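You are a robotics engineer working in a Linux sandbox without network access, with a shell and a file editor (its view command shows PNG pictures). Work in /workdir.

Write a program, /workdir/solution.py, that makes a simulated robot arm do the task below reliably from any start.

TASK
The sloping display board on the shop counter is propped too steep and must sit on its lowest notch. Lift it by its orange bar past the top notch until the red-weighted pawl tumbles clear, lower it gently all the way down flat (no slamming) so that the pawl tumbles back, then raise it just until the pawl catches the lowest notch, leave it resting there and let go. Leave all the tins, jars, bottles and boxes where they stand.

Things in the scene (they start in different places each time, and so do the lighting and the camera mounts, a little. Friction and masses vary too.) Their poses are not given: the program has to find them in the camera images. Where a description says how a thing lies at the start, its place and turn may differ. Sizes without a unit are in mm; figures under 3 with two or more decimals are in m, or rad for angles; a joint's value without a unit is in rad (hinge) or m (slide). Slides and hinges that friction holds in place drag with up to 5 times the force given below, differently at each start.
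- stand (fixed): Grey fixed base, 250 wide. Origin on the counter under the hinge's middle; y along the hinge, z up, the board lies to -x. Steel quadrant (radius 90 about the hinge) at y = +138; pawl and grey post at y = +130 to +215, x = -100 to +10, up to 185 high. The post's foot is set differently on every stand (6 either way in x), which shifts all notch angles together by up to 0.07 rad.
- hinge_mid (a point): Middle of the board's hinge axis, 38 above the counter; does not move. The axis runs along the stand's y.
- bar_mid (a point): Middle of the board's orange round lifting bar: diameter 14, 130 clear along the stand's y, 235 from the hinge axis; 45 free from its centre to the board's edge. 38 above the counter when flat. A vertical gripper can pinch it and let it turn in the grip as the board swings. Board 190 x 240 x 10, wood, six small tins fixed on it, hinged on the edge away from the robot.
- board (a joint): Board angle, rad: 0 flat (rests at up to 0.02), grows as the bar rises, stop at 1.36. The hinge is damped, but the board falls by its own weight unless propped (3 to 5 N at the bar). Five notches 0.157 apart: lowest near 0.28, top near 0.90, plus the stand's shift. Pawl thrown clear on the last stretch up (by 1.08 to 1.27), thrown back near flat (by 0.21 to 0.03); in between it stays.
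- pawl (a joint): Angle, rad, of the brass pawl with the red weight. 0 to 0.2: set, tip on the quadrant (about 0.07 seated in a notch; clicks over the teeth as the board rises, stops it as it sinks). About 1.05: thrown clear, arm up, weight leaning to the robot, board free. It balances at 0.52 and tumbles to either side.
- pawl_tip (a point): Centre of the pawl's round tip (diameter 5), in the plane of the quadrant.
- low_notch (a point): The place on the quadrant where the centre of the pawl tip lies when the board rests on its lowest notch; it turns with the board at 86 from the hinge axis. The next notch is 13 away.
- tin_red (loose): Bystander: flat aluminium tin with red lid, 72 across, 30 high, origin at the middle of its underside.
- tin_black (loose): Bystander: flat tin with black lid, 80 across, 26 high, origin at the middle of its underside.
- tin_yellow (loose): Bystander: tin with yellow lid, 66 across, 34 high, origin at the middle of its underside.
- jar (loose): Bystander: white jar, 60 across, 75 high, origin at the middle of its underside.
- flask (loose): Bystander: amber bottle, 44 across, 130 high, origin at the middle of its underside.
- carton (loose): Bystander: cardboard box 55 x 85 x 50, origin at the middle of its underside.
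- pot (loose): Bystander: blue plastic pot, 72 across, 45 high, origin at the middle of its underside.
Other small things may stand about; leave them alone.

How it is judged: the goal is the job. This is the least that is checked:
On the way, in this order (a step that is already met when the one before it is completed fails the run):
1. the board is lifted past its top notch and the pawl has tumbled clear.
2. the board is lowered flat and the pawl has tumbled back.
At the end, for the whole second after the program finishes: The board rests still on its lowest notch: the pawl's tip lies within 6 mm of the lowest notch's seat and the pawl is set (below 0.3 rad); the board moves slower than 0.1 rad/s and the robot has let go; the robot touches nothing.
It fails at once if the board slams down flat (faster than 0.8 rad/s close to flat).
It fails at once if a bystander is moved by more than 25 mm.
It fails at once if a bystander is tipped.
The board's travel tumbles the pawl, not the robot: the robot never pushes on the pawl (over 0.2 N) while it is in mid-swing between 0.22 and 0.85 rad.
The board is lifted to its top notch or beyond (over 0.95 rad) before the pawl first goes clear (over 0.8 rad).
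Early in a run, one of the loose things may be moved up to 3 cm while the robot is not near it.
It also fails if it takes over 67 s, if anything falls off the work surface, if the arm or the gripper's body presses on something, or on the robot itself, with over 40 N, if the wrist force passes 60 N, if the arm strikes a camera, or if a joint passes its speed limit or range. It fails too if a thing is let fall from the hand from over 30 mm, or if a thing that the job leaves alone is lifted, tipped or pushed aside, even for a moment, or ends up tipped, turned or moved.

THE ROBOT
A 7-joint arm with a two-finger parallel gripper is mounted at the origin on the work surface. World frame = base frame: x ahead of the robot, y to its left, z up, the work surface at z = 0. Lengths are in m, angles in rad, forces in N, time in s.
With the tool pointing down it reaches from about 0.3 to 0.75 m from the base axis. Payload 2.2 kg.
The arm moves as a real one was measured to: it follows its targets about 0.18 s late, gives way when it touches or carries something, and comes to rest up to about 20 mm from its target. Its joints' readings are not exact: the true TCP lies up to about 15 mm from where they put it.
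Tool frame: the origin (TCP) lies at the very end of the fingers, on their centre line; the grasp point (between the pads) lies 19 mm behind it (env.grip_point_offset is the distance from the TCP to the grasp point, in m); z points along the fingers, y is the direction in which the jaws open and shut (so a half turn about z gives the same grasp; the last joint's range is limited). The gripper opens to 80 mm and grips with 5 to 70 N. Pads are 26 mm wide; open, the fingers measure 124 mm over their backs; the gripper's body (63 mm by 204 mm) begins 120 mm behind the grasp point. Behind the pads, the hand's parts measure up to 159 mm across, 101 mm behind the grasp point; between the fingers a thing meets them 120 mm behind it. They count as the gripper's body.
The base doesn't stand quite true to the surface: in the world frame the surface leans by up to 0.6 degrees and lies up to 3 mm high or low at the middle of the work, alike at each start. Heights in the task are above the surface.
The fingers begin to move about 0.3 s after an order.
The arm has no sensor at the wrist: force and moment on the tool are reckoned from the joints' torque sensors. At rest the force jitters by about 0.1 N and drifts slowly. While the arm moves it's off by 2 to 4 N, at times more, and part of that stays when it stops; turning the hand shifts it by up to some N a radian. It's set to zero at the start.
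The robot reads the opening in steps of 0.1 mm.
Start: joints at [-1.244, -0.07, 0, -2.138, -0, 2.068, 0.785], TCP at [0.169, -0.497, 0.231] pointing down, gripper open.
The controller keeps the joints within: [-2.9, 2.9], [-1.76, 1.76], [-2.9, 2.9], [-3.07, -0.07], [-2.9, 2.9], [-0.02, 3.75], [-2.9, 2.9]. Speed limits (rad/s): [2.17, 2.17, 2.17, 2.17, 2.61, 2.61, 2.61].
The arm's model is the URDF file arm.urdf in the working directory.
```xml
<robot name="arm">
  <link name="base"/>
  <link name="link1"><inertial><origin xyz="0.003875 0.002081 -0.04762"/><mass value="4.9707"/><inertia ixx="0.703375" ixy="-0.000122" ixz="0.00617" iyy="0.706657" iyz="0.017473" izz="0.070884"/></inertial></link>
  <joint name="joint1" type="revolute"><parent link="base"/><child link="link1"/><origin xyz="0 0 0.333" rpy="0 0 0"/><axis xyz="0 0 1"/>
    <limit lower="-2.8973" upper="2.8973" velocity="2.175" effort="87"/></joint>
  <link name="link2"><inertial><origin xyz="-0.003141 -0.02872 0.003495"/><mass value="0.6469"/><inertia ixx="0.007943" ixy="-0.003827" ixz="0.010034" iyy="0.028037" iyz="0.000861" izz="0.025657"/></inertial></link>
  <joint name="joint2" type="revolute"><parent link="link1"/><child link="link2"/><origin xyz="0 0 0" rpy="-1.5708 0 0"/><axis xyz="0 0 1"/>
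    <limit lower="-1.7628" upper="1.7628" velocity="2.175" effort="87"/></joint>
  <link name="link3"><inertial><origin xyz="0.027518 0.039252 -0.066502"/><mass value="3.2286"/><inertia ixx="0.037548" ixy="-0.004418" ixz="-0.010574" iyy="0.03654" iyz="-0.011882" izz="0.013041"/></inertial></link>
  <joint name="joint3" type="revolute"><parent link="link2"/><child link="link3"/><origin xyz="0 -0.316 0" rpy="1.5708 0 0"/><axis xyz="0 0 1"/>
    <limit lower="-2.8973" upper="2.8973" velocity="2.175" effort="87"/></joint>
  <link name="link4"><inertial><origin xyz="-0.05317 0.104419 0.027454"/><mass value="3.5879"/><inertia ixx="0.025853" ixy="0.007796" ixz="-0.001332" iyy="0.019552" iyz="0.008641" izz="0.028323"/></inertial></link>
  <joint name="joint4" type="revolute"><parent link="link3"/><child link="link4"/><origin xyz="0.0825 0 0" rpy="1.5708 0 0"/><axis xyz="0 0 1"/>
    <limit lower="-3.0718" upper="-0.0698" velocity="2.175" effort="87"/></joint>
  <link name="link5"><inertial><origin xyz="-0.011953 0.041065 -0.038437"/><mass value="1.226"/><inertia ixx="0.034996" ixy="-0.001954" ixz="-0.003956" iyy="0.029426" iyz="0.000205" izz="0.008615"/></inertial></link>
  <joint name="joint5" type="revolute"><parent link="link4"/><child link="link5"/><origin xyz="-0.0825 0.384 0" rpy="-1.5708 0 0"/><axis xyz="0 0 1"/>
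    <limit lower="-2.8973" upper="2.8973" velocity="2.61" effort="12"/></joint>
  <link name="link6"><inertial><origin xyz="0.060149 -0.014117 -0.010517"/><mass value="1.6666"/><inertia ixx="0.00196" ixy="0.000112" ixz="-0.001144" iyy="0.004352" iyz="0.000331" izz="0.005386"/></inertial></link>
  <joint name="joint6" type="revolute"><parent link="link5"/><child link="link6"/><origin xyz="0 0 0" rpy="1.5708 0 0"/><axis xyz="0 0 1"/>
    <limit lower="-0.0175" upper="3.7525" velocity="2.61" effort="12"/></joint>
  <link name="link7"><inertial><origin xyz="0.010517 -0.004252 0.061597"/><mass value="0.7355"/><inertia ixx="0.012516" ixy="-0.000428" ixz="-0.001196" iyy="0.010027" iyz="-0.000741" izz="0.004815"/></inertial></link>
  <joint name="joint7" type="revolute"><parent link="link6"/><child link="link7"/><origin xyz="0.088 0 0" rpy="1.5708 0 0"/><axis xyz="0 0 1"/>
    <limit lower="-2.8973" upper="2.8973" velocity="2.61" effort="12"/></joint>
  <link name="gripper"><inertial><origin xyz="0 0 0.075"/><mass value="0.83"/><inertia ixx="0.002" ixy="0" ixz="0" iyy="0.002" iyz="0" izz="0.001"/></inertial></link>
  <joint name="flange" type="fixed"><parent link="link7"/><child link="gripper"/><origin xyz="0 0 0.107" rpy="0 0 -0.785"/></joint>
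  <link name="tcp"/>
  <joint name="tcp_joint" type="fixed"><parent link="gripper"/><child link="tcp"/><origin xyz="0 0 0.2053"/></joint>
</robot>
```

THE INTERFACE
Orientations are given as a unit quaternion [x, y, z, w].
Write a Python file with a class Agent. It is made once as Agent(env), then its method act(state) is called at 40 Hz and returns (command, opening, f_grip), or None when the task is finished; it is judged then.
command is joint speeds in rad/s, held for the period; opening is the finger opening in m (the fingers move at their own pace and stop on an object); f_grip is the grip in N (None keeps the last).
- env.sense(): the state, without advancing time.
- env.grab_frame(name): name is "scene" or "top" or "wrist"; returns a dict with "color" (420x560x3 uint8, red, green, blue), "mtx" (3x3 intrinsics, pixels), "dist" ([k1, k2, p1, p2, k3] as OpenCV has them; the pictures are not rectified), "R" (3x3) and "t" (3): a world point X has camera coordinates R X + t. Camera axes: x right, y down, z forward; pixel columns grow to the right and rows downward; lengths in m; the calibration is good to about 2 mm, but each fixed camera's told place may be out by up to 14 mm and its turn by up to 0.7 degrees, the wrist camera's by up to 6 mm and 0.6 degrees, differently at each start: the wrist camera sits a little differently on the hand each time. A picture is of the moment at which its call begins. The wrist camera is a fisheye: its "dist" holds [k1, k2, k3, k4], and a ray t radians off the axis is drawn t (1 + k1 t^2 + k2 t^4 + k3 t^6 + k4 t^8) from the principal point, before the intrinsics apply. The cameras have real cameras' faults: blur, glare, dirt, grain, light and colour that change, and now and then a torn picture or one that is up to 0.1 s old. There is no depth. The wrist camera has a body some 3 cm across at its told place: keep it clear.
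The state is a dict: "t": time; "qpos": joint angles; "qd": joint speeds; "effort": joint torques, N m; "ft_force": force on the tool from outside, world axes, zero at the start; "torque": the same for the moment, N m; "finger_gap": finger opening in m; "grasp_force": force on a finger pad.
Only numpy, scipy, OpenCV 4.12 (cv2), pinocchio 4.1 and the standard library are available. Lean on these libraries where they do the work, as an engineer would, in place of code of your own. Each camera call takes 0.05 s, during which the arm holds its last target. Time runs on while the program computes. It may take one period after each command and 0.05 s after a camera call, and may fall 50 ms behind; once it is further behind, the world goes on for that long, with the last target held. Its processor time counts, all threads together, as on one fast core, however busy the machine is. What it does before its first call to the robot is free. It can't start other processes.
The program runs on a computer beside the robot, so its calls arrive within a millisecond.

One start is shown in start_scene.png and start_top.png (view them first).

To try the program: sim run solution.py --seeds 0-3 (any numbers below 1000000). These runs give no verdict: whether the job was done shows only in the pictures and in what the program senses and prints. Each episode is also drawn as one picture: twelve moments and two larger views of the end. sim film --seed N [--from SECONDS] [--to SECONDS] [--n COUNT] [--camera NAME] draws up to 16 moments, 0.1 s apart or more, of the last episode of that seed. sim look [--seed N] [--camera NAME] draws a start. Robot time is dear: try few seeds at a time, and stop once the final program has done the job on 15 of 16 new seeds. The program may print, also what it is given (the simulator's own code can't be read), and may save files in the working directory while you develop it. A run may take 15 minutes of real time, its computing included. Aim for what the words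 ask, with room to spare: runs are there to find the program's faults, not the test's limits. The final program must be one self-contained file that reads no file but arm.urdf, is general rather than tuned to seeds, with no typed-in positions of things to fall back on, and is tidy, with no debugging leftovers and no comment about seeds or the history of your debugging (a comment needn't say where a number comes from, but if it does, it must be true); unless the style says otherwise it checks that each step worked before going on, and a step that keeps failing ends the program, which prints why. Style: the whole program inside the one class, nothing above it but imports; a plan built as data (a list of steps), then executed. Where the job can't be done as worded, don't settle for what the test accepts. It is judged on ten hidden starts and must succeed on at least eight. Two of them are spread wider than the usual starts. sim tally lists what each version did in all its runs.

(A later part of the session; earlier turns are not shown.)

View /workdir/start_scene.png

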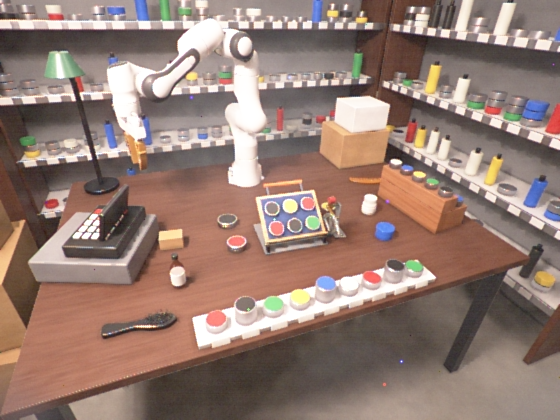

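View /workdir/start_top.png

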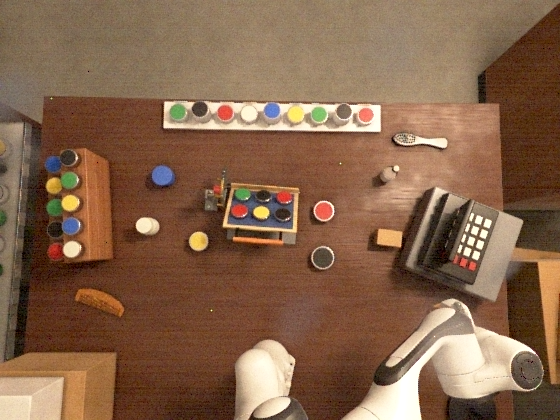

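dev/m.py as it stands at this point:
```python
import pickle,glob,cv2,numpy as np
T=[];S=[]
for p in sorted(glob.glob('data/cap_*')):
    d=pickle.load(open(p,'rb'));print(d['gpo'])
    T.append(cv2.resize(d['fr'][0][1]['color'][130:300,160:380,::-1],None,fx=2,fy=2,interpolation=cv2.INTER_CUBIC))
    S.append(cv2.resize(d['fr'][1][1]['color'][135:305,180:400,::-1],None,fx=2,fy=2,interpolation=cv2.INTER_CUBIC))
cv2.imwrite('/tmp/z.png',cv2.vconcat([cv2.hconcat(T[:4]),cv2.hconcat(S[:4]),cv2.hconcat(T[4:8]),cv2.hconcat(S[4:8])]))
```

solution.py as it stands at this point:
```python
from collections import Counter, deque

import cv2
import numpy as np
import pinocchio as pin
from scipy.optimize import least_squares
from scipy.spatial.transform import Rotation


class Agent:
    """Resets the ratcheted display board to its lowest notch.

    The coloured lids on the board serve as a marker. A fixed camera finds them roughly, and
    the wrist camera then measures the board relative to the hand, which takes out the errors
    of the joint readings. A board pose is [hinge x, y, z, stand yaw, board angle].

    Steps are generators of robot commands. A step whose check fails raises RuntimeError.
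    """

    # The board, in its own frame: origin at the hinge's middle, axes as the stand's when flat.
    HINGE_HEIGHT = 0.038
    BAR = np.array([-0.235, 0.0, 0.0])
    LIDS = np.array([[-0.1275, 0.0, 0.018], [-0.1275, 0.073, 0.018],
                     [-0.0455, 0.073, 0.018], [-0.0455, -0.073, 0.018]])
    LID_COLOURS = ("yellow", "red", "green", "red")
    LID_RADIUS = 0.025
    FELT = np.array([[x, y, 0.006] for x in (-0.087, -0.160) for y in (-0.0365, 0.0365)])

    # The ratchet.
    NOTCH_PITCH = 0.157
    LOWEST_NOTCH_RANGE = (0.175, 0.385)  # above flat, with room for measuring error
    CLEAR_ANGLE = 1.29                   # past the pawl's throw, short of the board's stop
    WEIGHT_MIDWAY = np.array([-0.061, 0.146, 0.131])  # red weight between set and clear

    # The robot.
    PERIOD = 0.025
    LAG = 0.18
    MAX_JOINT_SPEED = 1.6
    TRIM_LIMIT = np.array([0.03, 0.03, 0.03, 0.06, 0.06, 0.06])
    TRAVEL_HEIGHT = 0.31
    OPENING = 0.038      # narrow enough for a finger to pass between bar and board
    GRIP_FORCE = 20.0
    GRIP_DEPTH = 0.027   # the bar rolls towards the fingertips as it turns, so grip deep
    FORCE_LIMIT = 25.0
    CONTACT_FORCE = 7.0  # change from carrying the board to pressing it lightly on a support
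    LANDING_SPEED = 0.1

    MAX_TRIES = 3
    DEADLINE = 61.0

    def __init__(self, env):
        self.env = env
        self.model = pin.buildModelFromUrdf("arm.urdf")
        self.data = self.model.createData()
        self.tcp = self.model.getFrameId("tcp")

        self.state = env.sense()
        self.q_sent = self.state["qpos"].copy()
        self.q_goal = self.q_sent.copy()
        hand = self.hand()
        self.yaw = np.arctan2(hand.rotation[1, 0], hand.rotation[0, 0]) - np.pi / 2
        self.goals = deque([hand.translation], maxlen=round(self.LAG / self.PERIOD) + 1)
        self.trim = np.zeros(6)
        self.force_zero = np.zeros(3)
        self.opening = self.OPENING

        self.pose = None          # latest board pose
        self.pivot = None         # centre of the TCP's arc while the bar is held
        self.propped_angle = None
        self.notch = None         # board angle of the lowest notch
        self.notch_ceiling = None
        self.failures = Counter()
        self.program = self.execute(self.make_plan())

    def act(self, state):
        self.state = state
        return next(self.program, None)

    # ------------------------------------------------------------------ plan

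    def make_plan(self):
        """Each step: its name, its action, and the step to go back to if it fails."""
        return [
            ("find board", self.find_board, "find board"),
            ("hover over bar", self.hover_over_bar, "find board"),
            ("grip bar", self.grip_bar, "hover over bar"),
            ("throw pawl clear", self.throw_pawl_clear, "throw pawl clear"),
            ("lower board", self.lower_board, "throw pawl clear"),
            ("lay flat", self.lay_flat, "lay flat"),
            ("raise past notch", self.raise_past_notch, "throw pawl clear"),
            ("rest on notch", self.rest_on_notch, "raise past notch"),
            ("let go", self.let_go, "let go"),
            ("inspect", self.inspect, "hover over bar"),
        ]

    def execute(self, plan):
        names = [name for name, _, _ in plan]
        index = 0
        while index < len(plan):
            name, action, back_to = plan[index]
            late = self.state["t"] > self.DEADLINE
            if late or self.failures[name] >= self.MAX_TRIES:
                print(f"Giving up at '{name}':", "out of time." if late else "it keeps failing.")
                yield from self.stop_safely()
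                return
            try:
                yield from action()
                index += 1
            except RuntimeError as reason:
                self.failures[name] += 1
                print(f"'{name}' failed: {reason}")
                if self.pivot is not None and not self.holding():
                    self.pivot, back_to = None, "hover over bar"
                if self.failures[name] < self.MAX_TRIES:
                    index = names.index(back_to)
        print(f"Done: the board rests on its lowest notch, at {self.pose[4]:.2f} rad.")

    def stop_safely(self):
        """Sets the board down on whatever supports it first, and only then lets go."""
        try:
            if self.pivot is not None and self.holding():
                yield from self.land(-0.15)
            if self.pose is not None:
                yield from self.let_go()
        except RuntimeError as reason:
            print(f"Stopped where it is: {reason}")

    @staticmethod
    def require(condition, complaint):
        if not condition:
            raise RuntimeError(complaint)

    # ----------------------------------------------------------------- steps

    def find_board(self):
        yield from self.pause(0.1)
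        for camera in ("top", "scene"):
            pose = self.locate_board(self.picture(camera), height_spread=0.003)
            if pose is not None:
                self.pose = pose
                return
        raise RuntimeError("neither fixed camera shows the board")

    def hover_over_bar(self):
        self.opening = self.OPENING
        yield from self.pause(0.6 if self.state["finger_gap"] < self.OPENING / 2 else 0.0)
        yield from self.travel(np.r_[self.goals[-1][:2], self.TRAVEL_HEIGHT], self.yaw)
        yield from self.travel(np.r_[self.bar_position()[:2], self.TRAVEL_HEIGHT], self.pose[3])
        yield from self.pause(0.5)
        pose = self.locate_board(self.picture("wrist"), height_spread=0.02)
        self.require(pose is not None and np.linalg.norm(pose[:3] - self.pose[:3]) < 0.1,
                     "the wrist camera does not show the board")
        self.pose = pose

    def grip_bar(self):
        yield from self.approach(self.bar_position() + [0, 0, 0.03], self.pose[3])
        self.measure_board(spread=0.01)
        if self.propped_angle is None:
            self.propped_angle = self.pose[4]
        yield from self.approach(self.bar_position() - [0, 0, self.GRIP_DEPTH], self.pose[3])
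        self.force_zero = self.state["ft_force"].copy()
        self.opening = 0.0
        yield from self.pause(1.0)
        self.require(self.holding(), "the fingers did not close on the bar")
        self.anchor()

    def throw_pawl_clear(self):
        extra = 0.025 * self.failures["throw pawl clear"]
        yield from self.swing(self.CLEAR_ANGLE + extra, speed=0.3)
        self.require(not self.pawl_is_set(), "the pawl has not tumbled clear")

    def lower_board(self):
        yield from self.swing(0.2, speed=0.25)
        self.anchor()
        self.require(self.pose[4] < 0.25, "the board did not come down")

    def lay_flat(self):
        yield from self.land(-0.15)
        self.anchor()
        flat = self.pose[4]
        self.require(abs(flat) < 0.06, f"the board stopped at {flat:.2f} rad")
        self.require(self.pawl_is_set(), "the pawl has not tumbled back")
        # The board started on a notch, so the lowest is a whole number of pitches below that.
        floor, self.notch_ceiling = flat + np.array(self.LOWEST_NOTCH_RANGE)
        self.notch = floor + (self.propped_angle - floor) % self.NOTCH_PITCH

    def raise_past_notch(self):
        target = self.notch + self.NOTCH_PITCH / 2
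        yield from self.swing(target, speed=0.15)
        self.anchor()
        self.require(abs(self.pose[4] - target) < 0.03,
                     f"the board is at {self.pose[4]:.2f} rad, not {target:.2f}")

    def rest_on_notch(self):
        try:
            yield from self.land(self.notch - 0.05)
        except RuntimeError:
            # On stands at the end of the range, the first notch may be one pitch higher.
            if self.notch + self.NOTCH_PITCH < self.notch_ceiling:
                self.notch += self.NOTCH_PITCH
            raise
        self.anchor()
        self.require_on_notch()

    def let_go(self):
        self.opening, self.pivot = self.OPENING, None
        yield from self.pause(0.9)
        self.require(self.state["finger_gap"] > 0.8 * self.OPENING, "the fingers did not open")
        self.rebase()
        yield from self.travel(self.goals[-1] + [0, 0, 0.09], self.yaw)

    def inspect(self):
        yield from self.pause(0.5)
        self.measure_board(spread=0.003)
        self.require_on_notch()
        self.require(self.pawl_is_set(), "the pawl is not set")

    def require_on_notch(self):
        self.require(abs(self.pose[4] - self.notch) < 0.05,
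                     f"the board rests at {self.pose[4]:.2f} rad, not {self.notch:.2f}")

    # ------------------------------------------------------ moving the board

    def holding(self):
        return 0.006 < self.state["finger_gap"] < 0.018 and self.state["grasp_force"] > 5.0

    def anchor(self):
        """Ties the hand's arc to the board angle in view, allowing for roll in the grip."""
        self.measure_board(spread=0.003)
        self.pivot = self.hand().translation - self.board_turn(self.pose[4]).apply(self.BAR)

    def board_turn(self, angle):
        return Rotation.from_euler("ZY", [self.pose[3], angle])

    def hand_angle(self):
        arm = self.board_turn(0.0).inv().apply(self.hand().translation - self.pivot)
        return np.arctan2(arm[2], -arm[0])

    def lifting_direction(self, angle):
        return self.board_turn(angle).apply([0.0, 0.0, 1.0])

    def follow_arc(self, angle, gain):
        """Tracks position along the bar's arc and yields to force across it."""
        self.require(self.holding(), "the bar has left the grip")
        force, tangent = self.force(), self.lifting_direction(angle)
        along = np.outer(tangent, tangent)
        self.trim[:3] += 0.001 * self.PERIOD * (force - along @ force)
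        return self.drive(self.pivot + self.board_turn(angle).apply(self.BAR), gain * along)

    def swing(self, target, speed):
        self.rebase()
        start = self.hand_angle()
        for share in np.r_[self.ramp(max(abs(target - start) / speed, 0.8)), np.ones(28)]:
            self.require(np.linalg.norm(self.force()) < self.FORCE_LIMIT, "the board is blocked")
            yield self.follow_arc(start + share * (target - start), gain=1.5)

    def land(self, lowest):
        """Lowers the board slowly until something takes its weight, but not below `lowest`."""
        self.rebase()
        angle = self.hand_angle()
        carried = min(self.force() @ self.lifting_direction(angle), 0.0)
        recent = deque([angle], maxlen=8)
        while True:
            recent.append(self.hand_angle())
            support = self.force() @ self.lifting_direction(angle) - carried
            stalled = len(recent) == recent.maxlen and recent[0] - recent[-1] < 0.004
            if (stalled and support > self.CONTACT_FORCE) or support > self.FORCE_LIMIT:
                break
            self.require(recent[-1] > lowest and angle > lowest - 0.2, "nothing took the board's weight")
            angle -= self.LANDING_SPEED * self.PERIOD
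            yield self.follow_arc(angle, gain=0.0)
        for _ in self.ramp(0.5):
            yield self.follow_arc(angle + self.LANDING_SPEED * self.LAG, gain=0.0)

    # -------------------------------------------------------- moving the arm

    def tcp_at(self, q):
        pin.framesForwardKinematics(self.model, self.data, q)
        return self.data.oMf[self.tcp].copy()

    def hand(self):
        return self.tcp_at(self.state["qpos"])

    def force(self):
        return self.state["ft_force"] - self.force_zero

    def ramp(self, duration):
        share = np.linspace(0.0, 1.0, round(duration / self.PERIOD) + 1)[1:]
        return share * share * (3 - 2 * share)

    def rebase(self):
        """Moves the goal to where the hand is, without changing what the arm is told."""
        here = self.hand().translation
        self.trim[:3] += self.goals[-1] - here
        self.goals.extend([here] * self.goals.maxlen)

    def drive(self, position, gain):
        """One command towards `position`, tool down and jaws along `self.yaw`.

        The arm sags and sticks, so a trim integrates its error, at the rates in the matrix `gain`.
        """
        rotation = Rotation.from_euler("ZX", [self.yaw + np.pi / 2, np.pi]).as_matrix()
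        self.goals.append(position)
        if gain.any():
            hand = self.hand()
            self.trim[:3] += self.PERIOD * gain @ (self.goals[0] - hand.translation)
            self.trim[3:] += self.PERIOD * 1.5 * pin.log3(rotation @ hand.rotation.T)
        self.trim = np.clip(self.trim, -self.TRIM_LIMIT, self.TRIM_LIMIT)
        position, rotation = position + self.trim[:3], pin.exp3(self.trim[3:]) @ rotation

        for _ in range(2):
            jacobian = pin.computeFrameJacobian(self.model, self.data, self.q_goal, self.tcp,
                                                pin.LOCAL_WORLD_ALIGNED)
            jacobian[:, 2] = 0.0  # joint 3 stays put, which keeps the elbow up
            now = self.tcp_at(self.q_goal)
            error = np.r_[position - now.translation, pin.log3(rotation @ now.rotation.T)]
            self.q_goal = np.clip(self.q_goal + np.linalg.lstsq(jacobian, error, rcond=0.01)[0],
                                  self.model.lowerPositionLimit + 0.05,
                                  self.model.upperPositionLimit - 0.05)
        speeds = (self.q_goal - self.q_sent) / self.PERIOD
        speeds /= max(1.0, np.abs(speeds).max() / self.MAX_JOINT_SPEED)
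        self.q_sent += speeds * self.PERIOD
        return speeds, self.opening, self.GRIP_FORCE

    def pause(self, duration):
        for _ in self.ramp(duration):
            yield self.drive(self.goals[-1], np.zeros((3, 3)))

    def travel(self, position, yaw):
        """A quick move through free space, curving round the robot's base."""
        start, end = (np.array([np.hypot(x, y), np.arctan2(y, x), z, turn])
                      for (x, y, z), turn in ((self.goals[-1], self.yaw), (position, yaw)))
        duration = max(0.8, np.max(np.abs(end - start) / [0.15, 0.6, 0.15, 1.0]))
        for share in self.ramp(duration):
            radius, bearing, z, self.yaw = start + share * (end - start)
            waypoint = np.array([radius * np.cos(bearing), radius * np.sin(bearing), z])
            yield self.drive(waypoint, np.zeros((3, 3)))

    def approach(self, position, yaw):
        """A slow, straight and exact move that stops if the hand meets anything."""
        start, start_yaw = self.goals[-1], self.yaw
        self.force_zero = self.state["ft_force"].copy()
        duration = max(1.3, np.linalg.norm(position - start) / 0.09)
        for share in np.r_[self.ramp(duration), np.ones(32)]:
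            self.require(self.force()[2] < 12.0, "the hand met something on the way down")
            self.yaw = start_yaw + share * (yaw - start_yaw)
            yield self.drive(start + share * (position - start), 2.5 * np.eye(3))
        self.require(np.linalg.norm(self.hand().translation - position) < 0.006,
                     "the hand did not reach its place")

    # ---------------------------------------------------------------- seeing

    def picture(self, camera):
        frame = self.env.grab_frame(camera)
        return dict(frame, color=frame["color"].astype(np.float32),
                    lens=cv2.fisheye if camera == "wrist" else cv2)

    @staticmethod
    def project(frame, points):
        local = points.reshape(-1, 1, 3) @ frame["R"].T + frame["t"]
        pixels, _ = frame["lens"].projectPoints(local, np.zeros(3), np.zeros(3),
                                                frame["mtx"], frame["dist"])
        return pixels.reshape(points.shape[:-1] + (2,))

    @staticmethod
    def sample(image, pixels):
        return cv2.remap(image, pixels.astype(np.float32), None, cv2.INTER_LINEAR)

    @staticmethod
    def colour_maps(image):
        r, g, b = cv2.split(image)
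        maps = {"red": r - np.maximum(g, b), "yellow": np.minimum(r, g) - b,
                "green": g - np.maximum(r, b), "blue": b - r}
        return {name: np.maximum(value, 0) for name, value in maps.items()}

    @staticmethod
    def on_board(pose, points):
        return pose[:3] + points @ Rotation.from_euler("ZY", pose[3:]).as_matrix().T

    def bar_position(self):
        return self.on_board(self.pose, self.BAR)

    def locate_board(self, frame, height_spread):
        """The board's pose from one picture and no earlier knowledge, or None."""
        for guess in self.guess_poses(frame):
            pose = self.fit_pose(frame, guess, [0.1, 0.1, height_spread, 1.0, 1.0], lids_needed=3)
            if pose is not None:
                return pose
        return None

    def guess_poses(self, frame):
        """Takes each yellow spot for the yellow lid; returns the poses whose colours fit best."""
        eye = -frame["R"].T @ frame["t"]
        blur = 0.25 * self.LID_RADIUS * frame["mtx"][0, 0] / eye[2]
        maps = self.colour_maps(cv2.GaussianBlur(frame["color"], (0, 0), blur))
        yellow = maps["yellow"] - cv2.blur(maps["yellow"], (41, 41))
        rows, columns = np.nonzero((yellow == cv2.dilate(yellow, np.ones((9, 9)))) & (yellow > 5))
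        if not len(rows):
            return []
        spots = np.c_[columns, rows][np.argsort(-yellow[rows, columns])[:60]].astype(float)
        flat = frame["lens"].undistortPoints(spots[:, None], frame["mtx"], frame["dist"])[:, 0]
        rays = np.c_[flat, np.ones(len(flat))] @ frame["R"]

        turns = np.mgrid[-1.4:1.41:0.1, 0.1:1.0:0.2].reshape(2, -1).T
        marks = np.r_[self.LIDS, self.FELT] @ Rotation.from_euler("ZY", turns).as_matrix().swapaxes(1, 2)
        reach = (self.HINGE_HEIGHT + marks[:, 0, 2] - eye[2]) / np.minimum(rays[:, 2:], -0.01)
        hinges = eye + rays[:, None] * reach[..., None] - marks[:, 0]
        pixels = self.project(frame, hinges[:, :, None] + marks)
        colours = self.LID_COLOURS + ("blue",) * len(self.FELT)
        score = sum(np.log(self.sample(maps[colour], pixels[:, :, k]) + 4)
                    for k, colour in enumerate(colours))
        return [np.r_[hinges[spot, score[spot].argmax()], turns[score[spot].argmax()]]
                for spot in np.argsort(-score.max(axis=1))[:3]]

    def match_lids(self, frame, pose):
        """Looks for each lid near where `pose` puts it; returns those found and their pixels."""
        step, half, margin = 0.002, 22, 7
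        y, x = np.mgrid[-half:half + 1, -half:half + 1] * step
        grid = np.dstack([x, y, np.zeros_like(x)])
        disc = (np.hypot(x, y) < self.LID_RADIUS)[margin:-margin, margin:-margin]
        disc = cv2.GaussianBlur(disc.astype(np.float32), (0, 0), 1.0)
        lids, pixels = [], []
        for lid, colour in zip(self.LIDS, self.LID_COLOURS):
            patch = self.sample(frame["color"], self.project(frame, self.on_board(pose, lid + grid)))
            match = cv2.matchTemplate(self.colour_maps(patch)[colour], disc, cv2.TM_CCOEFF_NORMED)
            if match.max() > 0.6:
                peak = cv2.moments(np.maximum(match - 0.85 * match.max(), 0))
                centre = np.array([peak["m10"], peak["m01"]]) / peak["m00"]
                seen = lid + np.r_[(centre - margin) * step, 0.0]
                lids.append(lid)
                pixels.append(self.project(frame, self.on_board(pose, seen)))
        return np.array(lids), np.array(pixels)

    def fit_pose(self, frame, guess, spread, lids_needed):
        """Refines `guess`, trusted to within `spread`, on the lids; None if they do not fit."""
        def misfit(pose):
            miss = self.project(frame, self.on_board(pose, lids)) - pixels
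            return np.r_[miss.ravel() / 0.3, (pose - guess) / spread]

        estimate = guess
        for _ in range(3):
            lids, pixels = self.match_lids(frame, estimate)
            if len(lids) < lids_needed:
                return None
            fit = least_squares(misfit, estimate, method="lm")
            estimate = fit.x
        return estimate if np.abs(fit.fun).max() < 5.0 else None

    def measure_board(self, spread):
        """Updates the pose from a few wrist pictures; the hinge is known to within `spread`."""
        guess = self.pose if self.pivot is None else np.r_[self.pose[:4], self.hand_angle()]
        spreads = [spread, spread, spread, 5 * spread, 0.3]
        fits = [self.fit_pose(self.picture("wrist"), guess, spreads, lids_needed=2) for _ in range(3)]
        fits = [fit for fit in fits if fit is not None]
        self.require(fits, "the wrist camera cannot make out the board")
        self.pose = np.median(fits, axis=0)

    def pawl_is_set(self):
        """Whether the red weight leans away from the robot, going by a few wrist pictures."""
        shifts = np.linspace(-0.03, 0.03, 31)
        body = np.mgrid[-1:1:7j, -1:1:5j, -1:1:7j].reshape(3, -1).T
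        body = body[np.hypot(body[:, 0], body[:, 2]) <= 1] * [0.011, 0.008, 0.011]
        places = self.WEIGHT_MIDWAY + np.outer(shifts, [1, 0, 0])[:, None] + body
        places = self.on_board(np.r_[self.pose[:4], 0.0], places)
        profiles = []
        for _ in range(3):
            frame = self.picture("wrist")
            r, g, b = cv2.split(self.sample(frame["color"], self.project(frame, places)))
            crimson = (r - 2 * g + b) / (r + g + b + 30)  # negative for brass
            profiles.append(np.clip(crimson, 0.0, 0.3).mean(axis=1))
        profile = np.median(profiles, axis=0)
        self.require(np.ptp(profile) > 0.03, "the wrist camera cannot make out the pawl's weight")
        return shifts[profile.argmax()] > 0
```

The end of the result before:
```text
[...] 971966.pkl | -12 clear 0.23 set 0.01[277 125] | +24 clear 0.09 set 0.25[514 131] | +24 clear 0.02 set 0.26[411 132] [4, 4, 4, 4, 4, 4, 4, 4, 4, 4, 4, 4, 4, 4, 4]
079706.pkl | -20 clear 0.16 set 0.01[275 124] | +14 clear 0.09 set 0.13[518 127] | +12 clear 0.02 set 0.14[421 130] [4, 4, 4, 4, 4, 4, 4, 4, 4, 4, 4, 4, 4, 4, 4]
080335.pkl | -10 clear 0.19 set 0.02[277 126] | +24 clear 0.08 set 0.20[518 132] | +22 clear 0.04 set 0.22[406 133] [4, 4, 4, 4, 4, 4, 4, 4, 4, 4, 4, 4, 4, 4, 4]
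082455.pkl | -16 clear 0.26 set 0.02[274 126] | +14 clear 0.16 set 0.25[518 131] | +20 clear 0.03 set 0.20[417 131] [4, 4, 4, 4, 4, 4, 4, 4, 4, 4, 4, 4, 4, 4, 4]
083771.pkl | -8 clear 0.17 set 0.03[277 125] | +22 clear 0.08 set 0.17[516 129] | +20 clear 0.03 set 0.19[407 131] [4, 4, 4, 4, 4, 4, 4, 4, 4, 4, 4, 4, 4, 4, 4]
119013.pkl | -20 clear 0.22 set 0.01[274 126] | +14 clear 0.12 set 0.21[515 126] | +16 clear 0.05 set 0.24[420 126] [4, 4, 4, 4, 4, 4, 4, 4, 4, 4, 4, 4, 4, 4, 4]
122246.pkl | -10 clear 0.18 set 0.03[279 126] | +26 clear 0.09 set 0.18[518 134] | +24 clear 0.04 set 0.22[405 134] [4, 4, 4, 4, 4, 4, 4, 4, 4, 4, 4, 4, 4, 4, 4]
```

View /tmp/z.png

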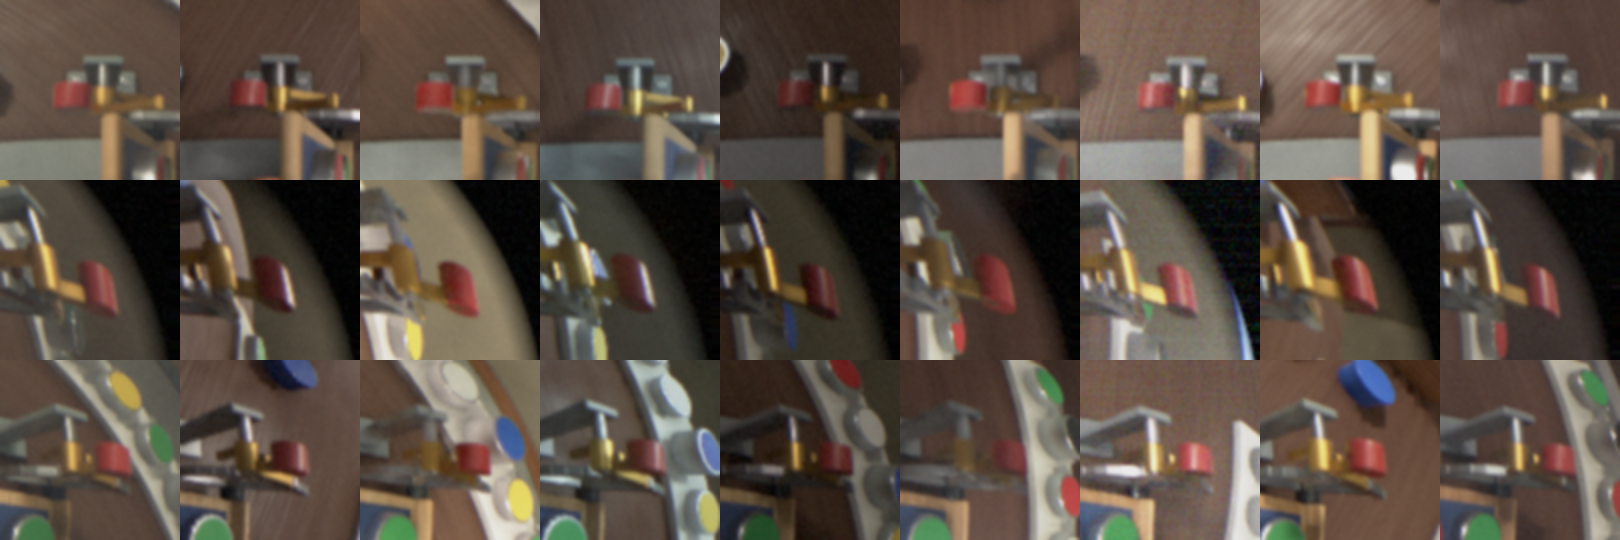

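```bash
cd /workdir; sed -i 's/\[-0.061, 0.146, 0.131\]/[-0.059, 0.146, 0.131]/' solution.py; cat > dev/inj.py <<'E'
    CLEAR_ANGLE=0.98
    @property
    def GRIP_DEPTH(s): return 0.027 if s.failures['grip bar'] else -0.02
E
python3 dev/wrap.py dev/inj.py; cp dev/dbg.py dev/faults.py; sim run dev/faults.py --seeds 11
```

```text
seed 11: ran (29.4 s)
  peaks (forces smoothed over 0.04 s; joint_speed as a share of its limit): {'wrist_N': 6.32, 'joint_speed': 0.36}
  printed:
      0.1 find board        [ 0.63  -0.063  0.037  0.076  0.596]  pk 0 
      4.3 hover over bar    [ 0.653 -0.073  0.046  0.07   0.577]  pk 0 
    'grip bar' failed: the fingers did not close on the bar
     12.4 hover over bar    [ 0.653 -0.072  0.047  0.07   0.579]  pk 0 
     17.9 grip bar          [ 0.65  -0.072  0.049  0.069  0.579] hand 0.579 depth 30.6 F [ 1.1 -1.1 -0.7] gap 11.3 pk 0 
    'throw pawl clear' failed: the pawl has not tumbled clear
    'throw pawl clear' failed: the pawl has not tumbled clear
    'throw pawl clear' failed: the pawl has not tumbled clear
    Giving up at 'throw pawl clear': it keeps failing.
    data/r_1799222192059.pkl
seed 11 drawn, picture: /workdir/pics/film_21_11.png
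1 run
```

View /workdir/pics/film_21_11.png

```bash
cd /workdir; sed -n 1,200p solution.py
```

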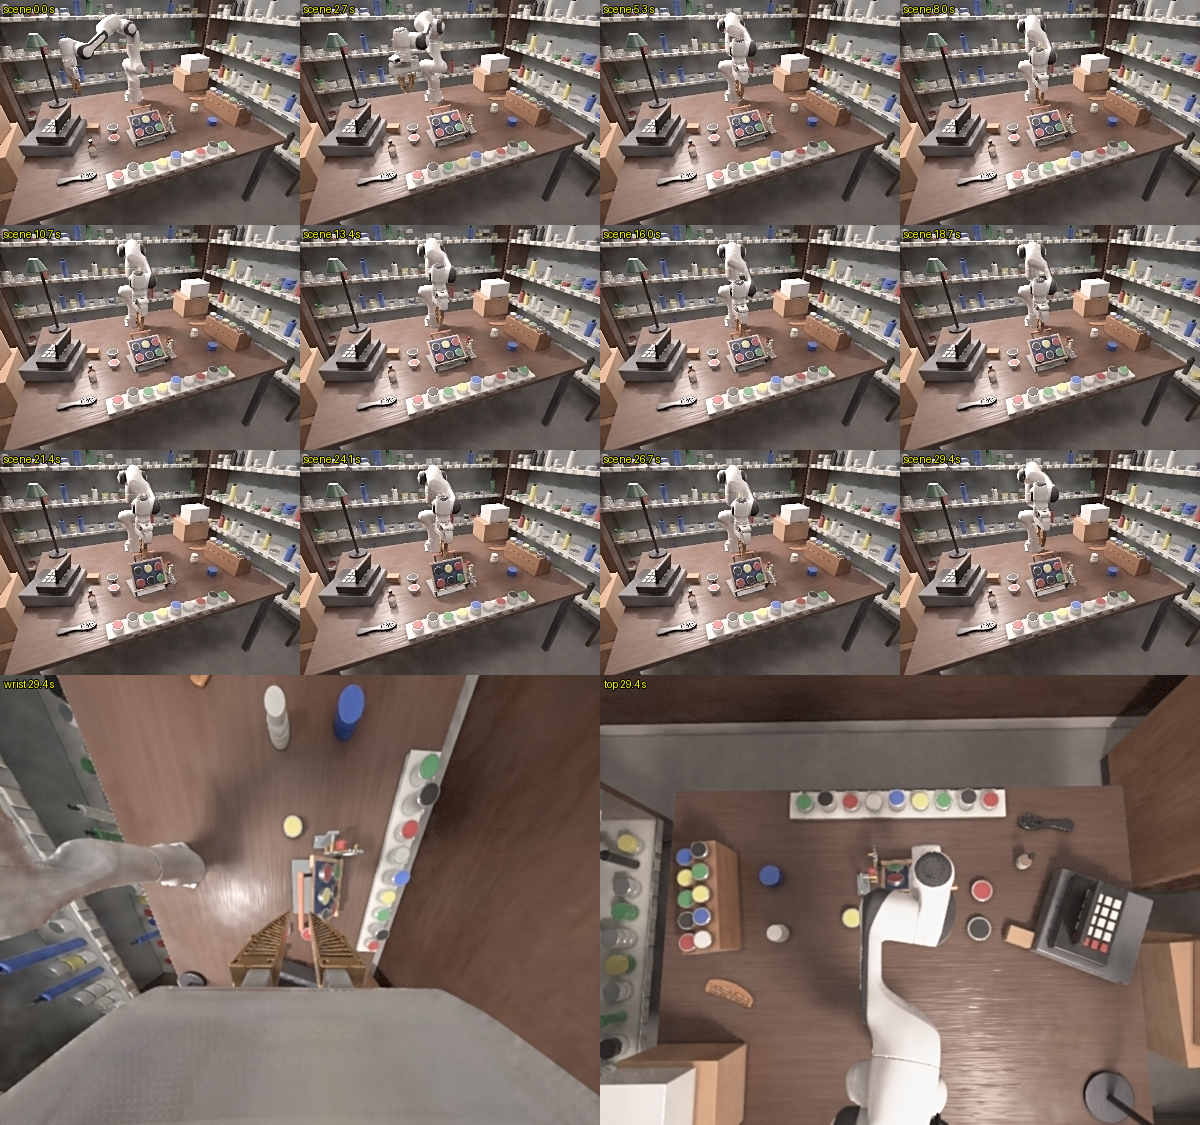

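```text
from collections import Counter, deque

import cv2
import numpy as np
import pinocchio as pin
from scipy.optimize import least_squares
from scipy.spatial.transform import Rotation


class Agent:
    """Resets the ratcheted display board to its lowest notch.

    The coloured lids on the board serve as a marker. A fixed camera finds them roughly, and
    the wrist camera then measures the board relative to the hand, which takes out the errors
    of the joint readings. A board pose is [hinge x, y, z, stand yaw, board angle].

    Steps are generators of robot commands. A step whose check fails raises RuntimeError.
    """

    # The board, in its own frame: origin at the hinge's middle, axes as the stand's when flat.
    HINGE_HEIGHT = 0.038
    BAR = np.array([-0.235, 0.0, 0.0])
    LIDS = np.array([[-0.1275, 0.0, 0.018], [-0.1275, 0.073, 0.018],
                     [-0.0455, 0.073, 0.018], [-0.0455, -0.073, 0.018]])
    LID_COLOURS = ("yellow", "red", "green", "red")
    LID_RADIUS = 0.025
    FELT = np.array([[x, y, 0.006] for x in (-0.087, -0.160) for y in (-0.0365, 0.0365)])

    # The ratchet.
    NOTCH_PITCH = 0.157
    LOWEST_NOTCH_RANGE = (0.175, 0.385)  # above flat, with room for measuring error
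    CLEAR_ANGLE = 1.29                   # past the pawl's throw, short of the board's stop
    WEIGHT_MIDWAY = np.array([-0.059, 0.146, 0.131])  # red weight between set and clear

    # The robot.
    PERIOD = 0.025
    LAG = 0.18
    MAX_JOINT_SPEED = 1.6
    TRIM_LIMIT = np.array([0.03, 0.03, 0.03, 0.06, 0.06, 0.06])
    TRAVEL_HEIGHT = 0.31
    OPENING = 0.038      # narrow enough for a finger to pass between bar and board
    GRIP_FORCE = 20.0
    GRIP_DEPTH = 0.027   # the bar rolls towards the fingertips as it turns, so grip deep
    FORCE_LIMIT = 25.0
    CONTACT_FORCE = 7.0  # change from carrying the board to pressing it lightly on a support
    LANDING_SPEED = 0.1

    MAX_TRIES = 3
    DEADLINE = 61.0

    def __init__(self, env):
        self.env = env
        self.model = pin.buildModelFromUrdf("arm.urdf")
        self.data = self.model.createData()
        self.tcp = self.model.getFrameId("tcp")

        self.state = env.sense()
        self.q_sent = self.state["qpos"].copy()
        self.q_goal = self.q_sent.copy()
        hand = self.hand()
        self.yaw = np.arctan2(hand.rotation[1, 0], hand.rotation[0, 0]) - np.pi / 2
        self.goals = deque([hand.translation], maxlen=round(self.LAG / self.PERIOD) + 1)
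        self.trim = np.zeros(6)
        self.force_zero = np.zeros(3)
        self.opening = self.OPENING

        self.pose = None          # latest board pose
        self.pivot = None         # centre of the TCP's arc while the bar is held
        self.propped_angle = None
        self.notch = None         # board angle of the lowest notch
        self.notch_ceiling = None
        self.failures = Counter()
        self.program = self.execute(self.make_plan())

    def act(self, state):
        self.state = state
        return next(self.program, None)

    # ------------------------------------------------------------------ plan

    def make_plan(self):
        """Each step: its name, its action, and the step to go back to if it fails."""
        return [
            ("find board", self.find_board, "find board"),
            ("hover over bar", self.hover_over_bar, "find board"),
            ("grip bar", self.grip_bar, "hover over bar"),
            ("throw pawl clear", self.throw_pawl_clear, "throw pawl clear"),
            ("lower board", self.lower_board, "throw pawl clear"),
            ("lay flat", self.lay_flat, "lay flat"),
            ("raise past notch", self.raise_past_notch, "throw pawl clear"),
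            ("rest on notch", self.rest_on_notch, "raise past notch"),
            ("let go", self.let_go, "let go"),
            ("inspect", self.inspect, "hover over bar"),
        ]

    def execute(self, plan):
        names = [name for name, _, _ in plan]
        index = 0
        while index < len(plan):
            name, action, back_to = plan[index]
            late = self.state["t"] > self.DEADLINE
            if late or self.failures[name] >= self.MAX_TRIES:
                print(f"Giving up at '{name}':", "out of time." if late else "it keeps failing.")
                yield from self.stop_safely()
                return
            try:
                yield from action()
                index += 1
            except RuntimeError as reason:
                self.failures[name] += 1
                print(f"'{name}' failed: {reason}")
                if self.pivot is not None and not self.holding():
                    self.pivot, back_to = None, "hover over bar"
                if self.failures[name] < self.MAX_TRIES:
                    index = names.index(back_to)
        print(f"Done: the board rests on its lowest notch, at {self.pose[4]:.2f} rad.")

    def stop_safely(self):
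        """Sets the board down on whatever supports it first, and only then lets go."""
        try:
            if self.pivot is not None and self.holding():
                yield from self.land(-0.15)
            if self.pose is not None:
                yield from self.let_go()
        except RuntimeError as reason:
            print(f"Stopped where it is: {reason}")

    @staticmethod
    def require(condition, complaint):
        if not condition:
            raise RuntimeError(complaint)

    # ----------------------------------------------------------------- steps

    def find_board(self):
        yield from self.pause(0.1)
        for camera in ("top", "scene"):
            pose = self.locate_board(self.picture(camera), height_spread=0.003)
            if pose is not None:
                self.pose = pose
                return
        raise RuntimeError("neither fixed camera shows the board")

    def hover_over_bar(self):
        self.opening = self.OPENING
        yield from self.pause(0.6 if self.state["finger_gap"] < self.OPENING / 2 else 0.0)
        yield from self.travel(np.r_[self.goals[-1][:2], self.TRAVEL_HEIGHT], self.yaw)
        yield from self.travel(np.r_[self.bar_position()[:2], self.TRAVEL_HEIGHT], self.pose[3])
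        yield from self.pause(0.5)
        pose = self.locate_board(self.picture("wrist"), height_spread=0.02)
        self.require(pose is not None and np.linalg.norm(pose[:3] - self.pose[:3]) < 0.1,
                     "the wrist camera does not show the board")
        self.pose = pose

    def grip_bar(self):
        yield from self.approach(self.bar_position() + [0, 0, 0.03], self.pose[3])
        self.measure_board(spread=0.01)
        if self.propped_angle is None:
            self.propped_angle = self.pose[4]
        yield from self.approach(self.bar_position() - [0, 0, self.GRIP_DEPTH], self.pose[3])
        self.force_zero = self.state["ft_force"].copy()
        self.opening = 0.0
        yield from self.pause(1.0)
        self.require(self.holding(), "the fingers did not close on the bar")
        self.anchor()

    def throw_pawl_clear(self):
        extra = 0.025 * self.failures["throw pawl clear"]
        yield from self.swing(self.CLEAR_ANGLE + extra, speed=0.3)
        self.require(not self.pawl_is_set(), "the pawl has not tumbled clear")

    def lower_board(self):
        yield from self.swing(0.2, speed=0.25)
        self.anchor()
        self.require(self.pose[4] < 0.25, "the board did not come down")

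    def lay_flat(self):
        yield from self.land(-0.15)
        self.anchor()
        flat = self.pose[4]
        self.require(abs(flat) < 0.06, f"the board stopped at {flat:.2f} rad")
        self.require(self.pawl_is_set(), "the pawl has not tumbled back")
        # The board started on a notch, so the lowest is a whole number of pitches below that.
        floor, self.notch_ceiling = flat + np.array(self.LOWEST_NOTCH_RANGE)
        self.notch = floor + (self.propped_angle - floor) % self.NOTCH_PITCH

    def raise_past_notch(self):
        target = self.notch + self.NOTCH_PITCH / 2
        yield from self.swing(target, speed=0.15)
        self.anchor()
        self.require(abs(self.pose[4] - target) < 0.03,
                     f"the board is at {self.pose[4]:.2f} rad, not {target:.2f}")

    def rest_on_notch(self):
        try:
            yield from self.land(self.notch - 0.05)
        except RuntimeError:
            # On stands at the end of the range, the first notch may be one pitch higher.
            if self.notch + self.NOTCH_PITCH < self.notch_ceiling:
                self.notch += self.NOTCH_PITCH
```

```bash
cd /workdir; sim run solution.py --seeds 100-107
```

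```text
seed 100: ran (31.07 s, 0.05 s of it while the program computed)
  peaks (forces smoothed over 0.04 s; joint_speed as a share of its limit): {'wrist_N': 8.67, 'joint_speed': 0.37}
  printed:
    Done: the board rests on its lowest notch, at 0.30 rad.
seed 101: ran (30.07 s)
  peaks (forces smoothed over 0.04 s; joint_speed as a share of its limit): {'wrist_N': 6.6, 'joint_speed': 0.39}
  printed:
    Done: the board rests on its lowest notch, at 0.22 rad.
seed 102: ran (31.02 s, 0.05 s of it while the program computed)
  peaks (forces smoothed over 0.04 s; joint_speed as a share of its limit): {'wrist_N': 10.13, 'joint_speed': 0.33}
  printed:
    Done: the board rests on its lowest notch, at 0.30 rad.
seed 103: ran (30.37 s)
  peaks (forces smoothed over 0.04 s; joint_speed as a share of its limit): {'wrist_N': 9.45, 'joint_speed': 0.38}
  printed:
    Done: the board rests on its lowest notch, at 0.23 rad.
seed 104: ran (30.75 s)
  peaks (forces smoothed over 0.04 s; joint_speed as a share of its limit): {'wrist_N': 6.96, 'joint_speed': 0.39}
  printed:
    Done: the board rests on its lowest notch, at 0.27 rad.
seed 105: ran (30.3 s)
  peaks (forces smoothed over 0.04 s; joint_speed as a share of its limit): {'wrist_N': 10.65, 'joint_speed': 0.38}
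  printed:
    Done: the board rests on its lowest notch, at 0.27 rad.
seed 106: ran (35.13 s)
  peaks (forces smoothed over 0.04 s; joint_speed as a share of its limit): {'wrist_N': 9.76, 'joint_speed': 0.32}
  printed:
    'rest on notch' failed: nothing took the board's weight
    Done: the board rests on its lowest notch, at 0.35 rad.
seed 107: ran (30.82 s)
  peaks (forces smoothed over 0.04 s; joint_speed as a share of its limit): {'wrist_N': 7.76, 'joint_speed': 0.37}
  printed:
    Done: the board rests on its lowest notch, at 0.33 rad.
seed 100 drawn, picture: /workdir/pics/film_29_100.png
seed 101 drawn, picture: /workdir/pics/film_29_101.png
seed 102 drawn, picture: /workdir/pics/film_29_102.png
seed 103 drawn, picture: /workdir/pics/film_29_103.png
seed 104 drawn, picture: /workdir/pics/film_29_104.png
seed 105 drawn, picture: /workdir/pics/film_29_105.png
seed 106 drawn, picture: /workdir/pics/film_29_106.png
seed 107 drawn, picture: /workdir/pics/film_29_107.png
8 run
```

```bash
cd /workdir; sim run solution.py --seeds 108-115; sim film --seed 106 --from 12 --to 33 --n 16 --camera wrist; python3 - <<'E'
import cv2,glob
T=[]
for s in range(100,116):
    im=cv2.imread(sorted(glob.glob('pics/film_*_%d.png'%s))[0] if s!=106 else 'pics/film_29_106.png')
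    T.append(cv2.putText(cv2.hconcat([im[675+90:675+330,220:460],im[675+70:675+310,760:1040]]),str(s),(4,18),0,.6,(0,255,255),2))
cv2.imwrite('/tmp/z.png',cv2.vconcat([cv2.hconcat(T[i:i+4]) for i in range(0,16,4)]))
E
sim tally
```

View /tmp/z.png

```text
seed 108: ran (29.62 s)
  peaks (forces smoothed over 0.04 s; joint_speed as a share of its limit): {'wrist_N': 9.23, 'joint_speed': 0.37}
  printed:
    Done: the board rests on its lowest notch, at 0.25 rad.
seed 109: ran (30.72 s)
  peaks (forces smoothed over 0.04 s; joint_speed as a share of its limit): {'wrist_N': 10.9, 'joint_speed': 0.36}
  printed:
    Done: the board rests on its lowest notch, at 0.25 rad.
seed 110: ran (30.57 s)
  peaks (forces smoothed over 0.04 s; joint_speed as a share of its limit): {'wrist_N': 7.24, 'joint_speed': 0.41}
  printed:
    Done: the board rests on its lowest notch, at 0.25 rad.
seed 111: ran (30.4 s)
  peaks (forces smoothed over 0.04 s; joint_speed as a share of its limit): {'wrist_N': 10.25, 'joint_speed': 0.36}
  printed:
    Done: the board rests on its lowest notch, at 0.33 rad.
seed 112: ran (30.45 s)
  peaks (forces smoothed over 0.04 s; joint_speed as a share of its limit): {'wrist_N': 8.94, 'joint_speed': 0.42}
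  printed:
    Done: the board rests on its lowest notch, at 0.22 rad.
seed 113: ran (31.47 s)
  peaks (forces smoothed over 0.04 s; joint_speed as a share of its limit): {'wrist_N': 9.54, 'joint_speed': 0.34}
  printed:
    Done: the board rests on its lowest notch, at 0.32 rad.
seed 114: ran (34.15 s)
  peaks (forces smoothed over 0.04 s; joint_speed as a share of its limit): {'wrist_N': 8.78, 'joint_speed': 0.4}
  printed:
    'rest on notch' failed: nothing took the board's weight
    Done: the board rests on its lowest notch, at 0.33 rad.
seed 115: ran (30.3 s)
  peaks (forces smoothed over 0.04 s; joint_speed as a share of its limit): {'wrist_N': 9.24, 'joint_speed': 0.39}
  printed:
    Done: the board rests on its lowest notch, at 0.31 rad.
seed 108 drawn, picture: /workdir/pics/film_37_108.png
seed 109 drawn, picture: /workdir/pics/film_37_109.png
seed 110 drawn, picture: /workdir/pics/film_37_110.png
seed 111 drawn, picture: /workdir/pics/film_37_111.png
seed 112 drawn, picture: /workdir/pics/film_37_112.png
seed 113 drawn, picture: /workdir/pics/film_37_113.png
seed 114 drawn, picture: /workdir/pics/film_37_114.png
seed 115 drawn, picture: /workdir/pics/film_37_115.png
8 run
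picture: /workdir/pics/part_0_106.png
version 1, dev/cap.py: 8 runs, on seeds 0-7; peak wrist force 0 N, highest fall 0 mm, largest shift of a thing to be left alone 0 mm
version 2, dev/t1.py: 2 runs, on seeds 0-1; peak wrist force 1 N, highest fall 0 mm, largest shift of a thing to be left alone 0 mm
version 3, dev/t2.py: 1 runs, on seeds 1; peak wrist force 21 N, highest fall 0 mm, largest shift of a thing to be left alone 0 mm
version 4, dev/dbg.py: 3 runs, on seeds 2-4; peak wrist force 9 N, highest fall 0 mm, largest shift of a thing to be left alone 0 mm
version 5, dev/dbg.py: 6 runs, on seeds 5-10; peak wrist force 9 N, highest fall 0 mm, largest shift of a thing to be left alone 0 mm
version 6, dev/faults.py: 1 runs, on seeds 11; peak wrist force 6 N, highest fall 0 mm, largest shift of a thing to be left alone 0 mm
version 7, solution.py as it stands: 16 runs, on seeds 100-115; peak wrist force 11 N, highest fall 0 mm, largest shift of a thing to be left alone 0 mm
```

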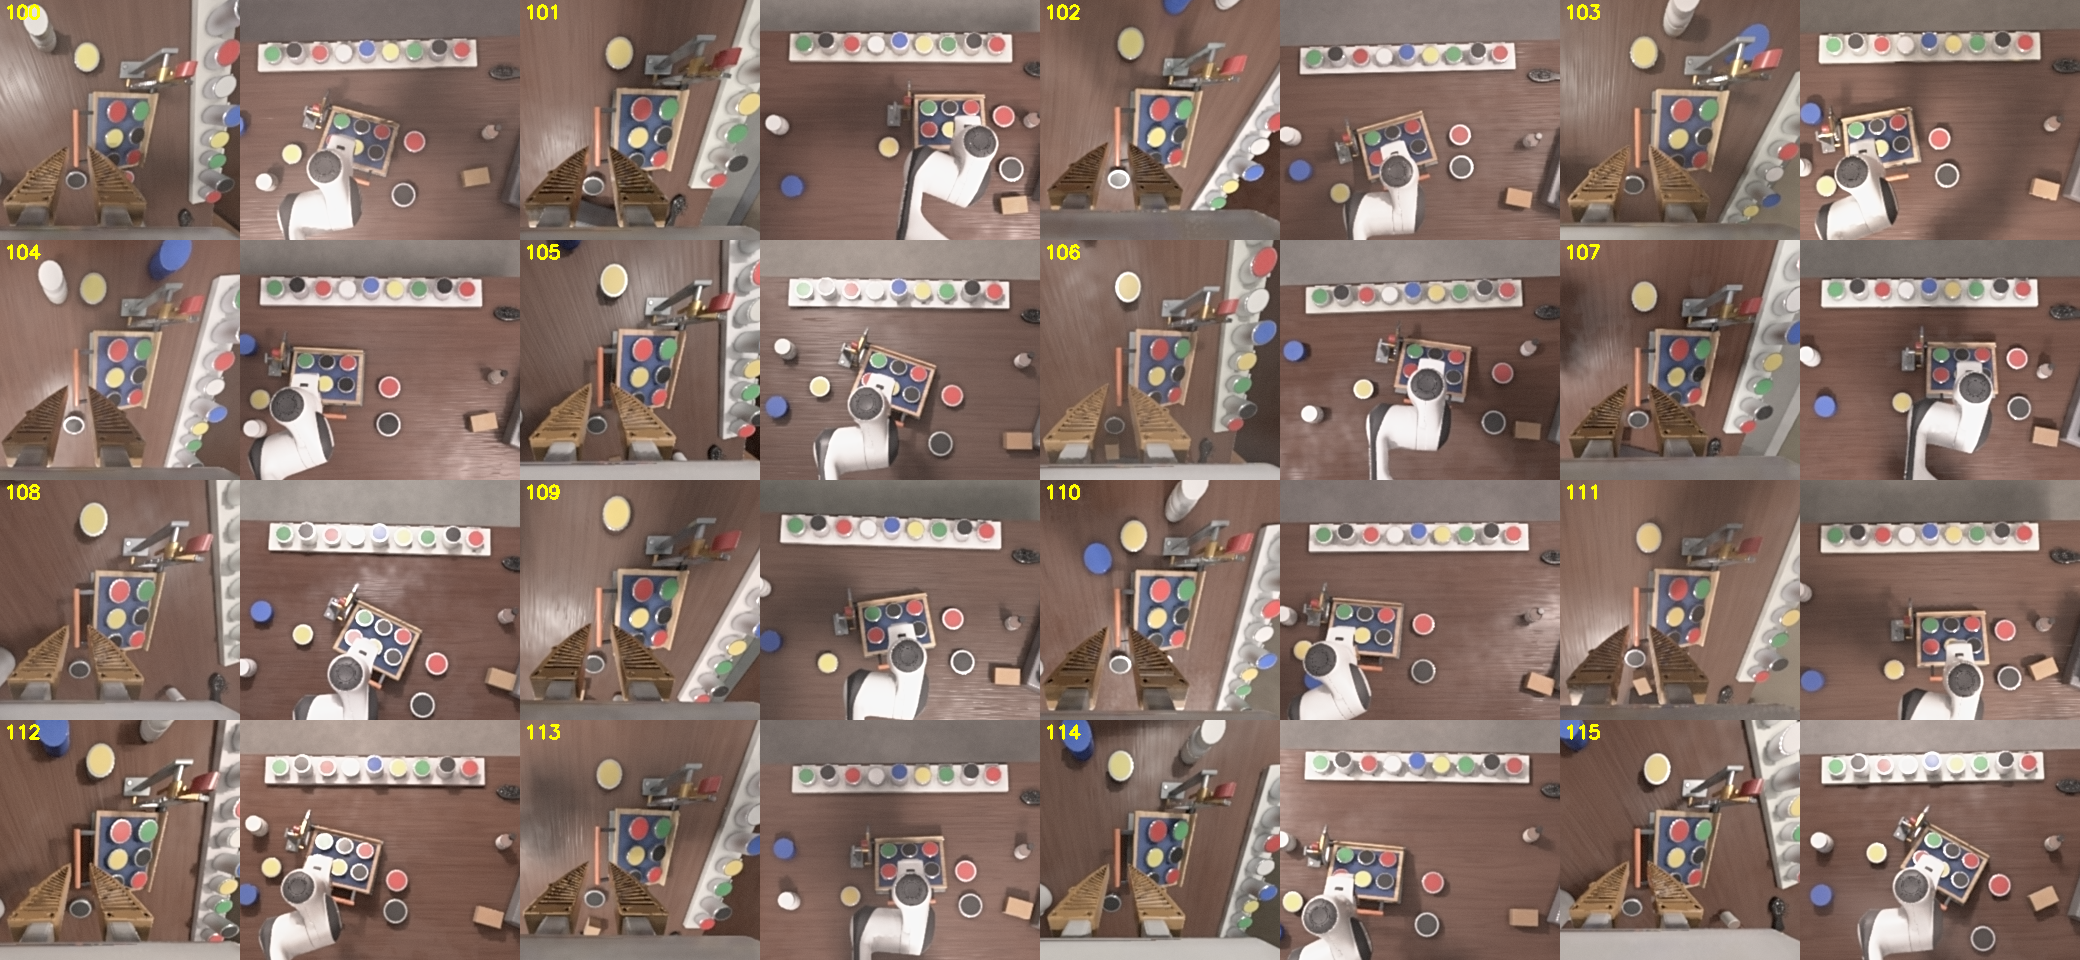

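View /workdir/pics/part_0_106.png

```bash
cd /workdir; python3 - <<'E'
import pickle,glob,numpy as np
for p in sorted(glob.glob('data/r_*'))[3:9]:
    log,_=pickle.load(open(p,'rb'));o=[]
    for st in('lower board','lay flat'):
        x=np.array([(s['t'],a) for s,n,a,*_ in log if n==st])[2:-2];v=(x[4:,1]-x[:-4,1])/(x[4:,0]-x[:-4,0]);o.append(round(-v.min(),2))
    print(o)
E
rm -rf __pycache__
```

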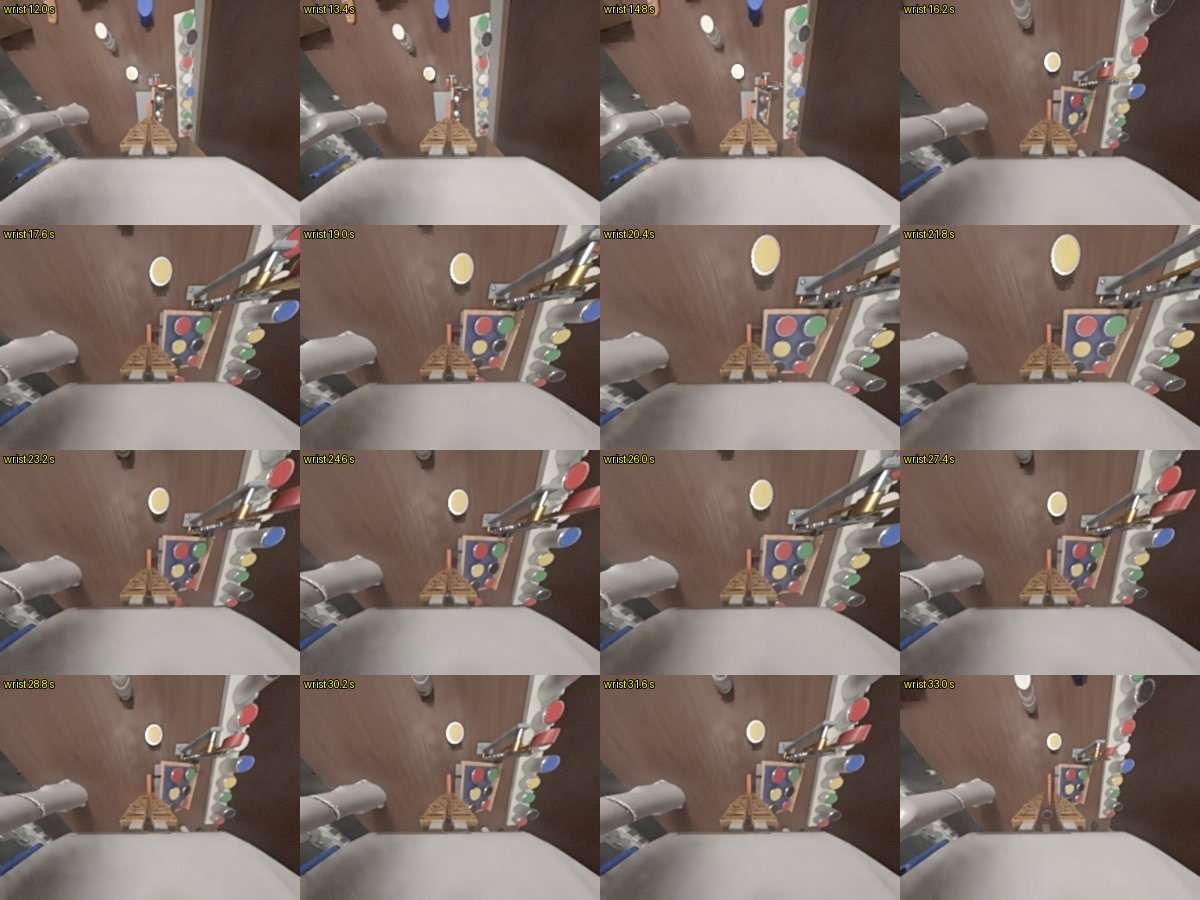

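```text
[np.float64(0.4), np.float64(0.11)]
[np.float64(0.39), np.float64(0.11)]
[np.float64(0.4), np.float64(0.11)]
[np.float64(0.4), np.float64(0.11)]
[np.float64(0.4), np.float64(0.11)]
[np.float64(0.4), np.float64(0.11)]
```

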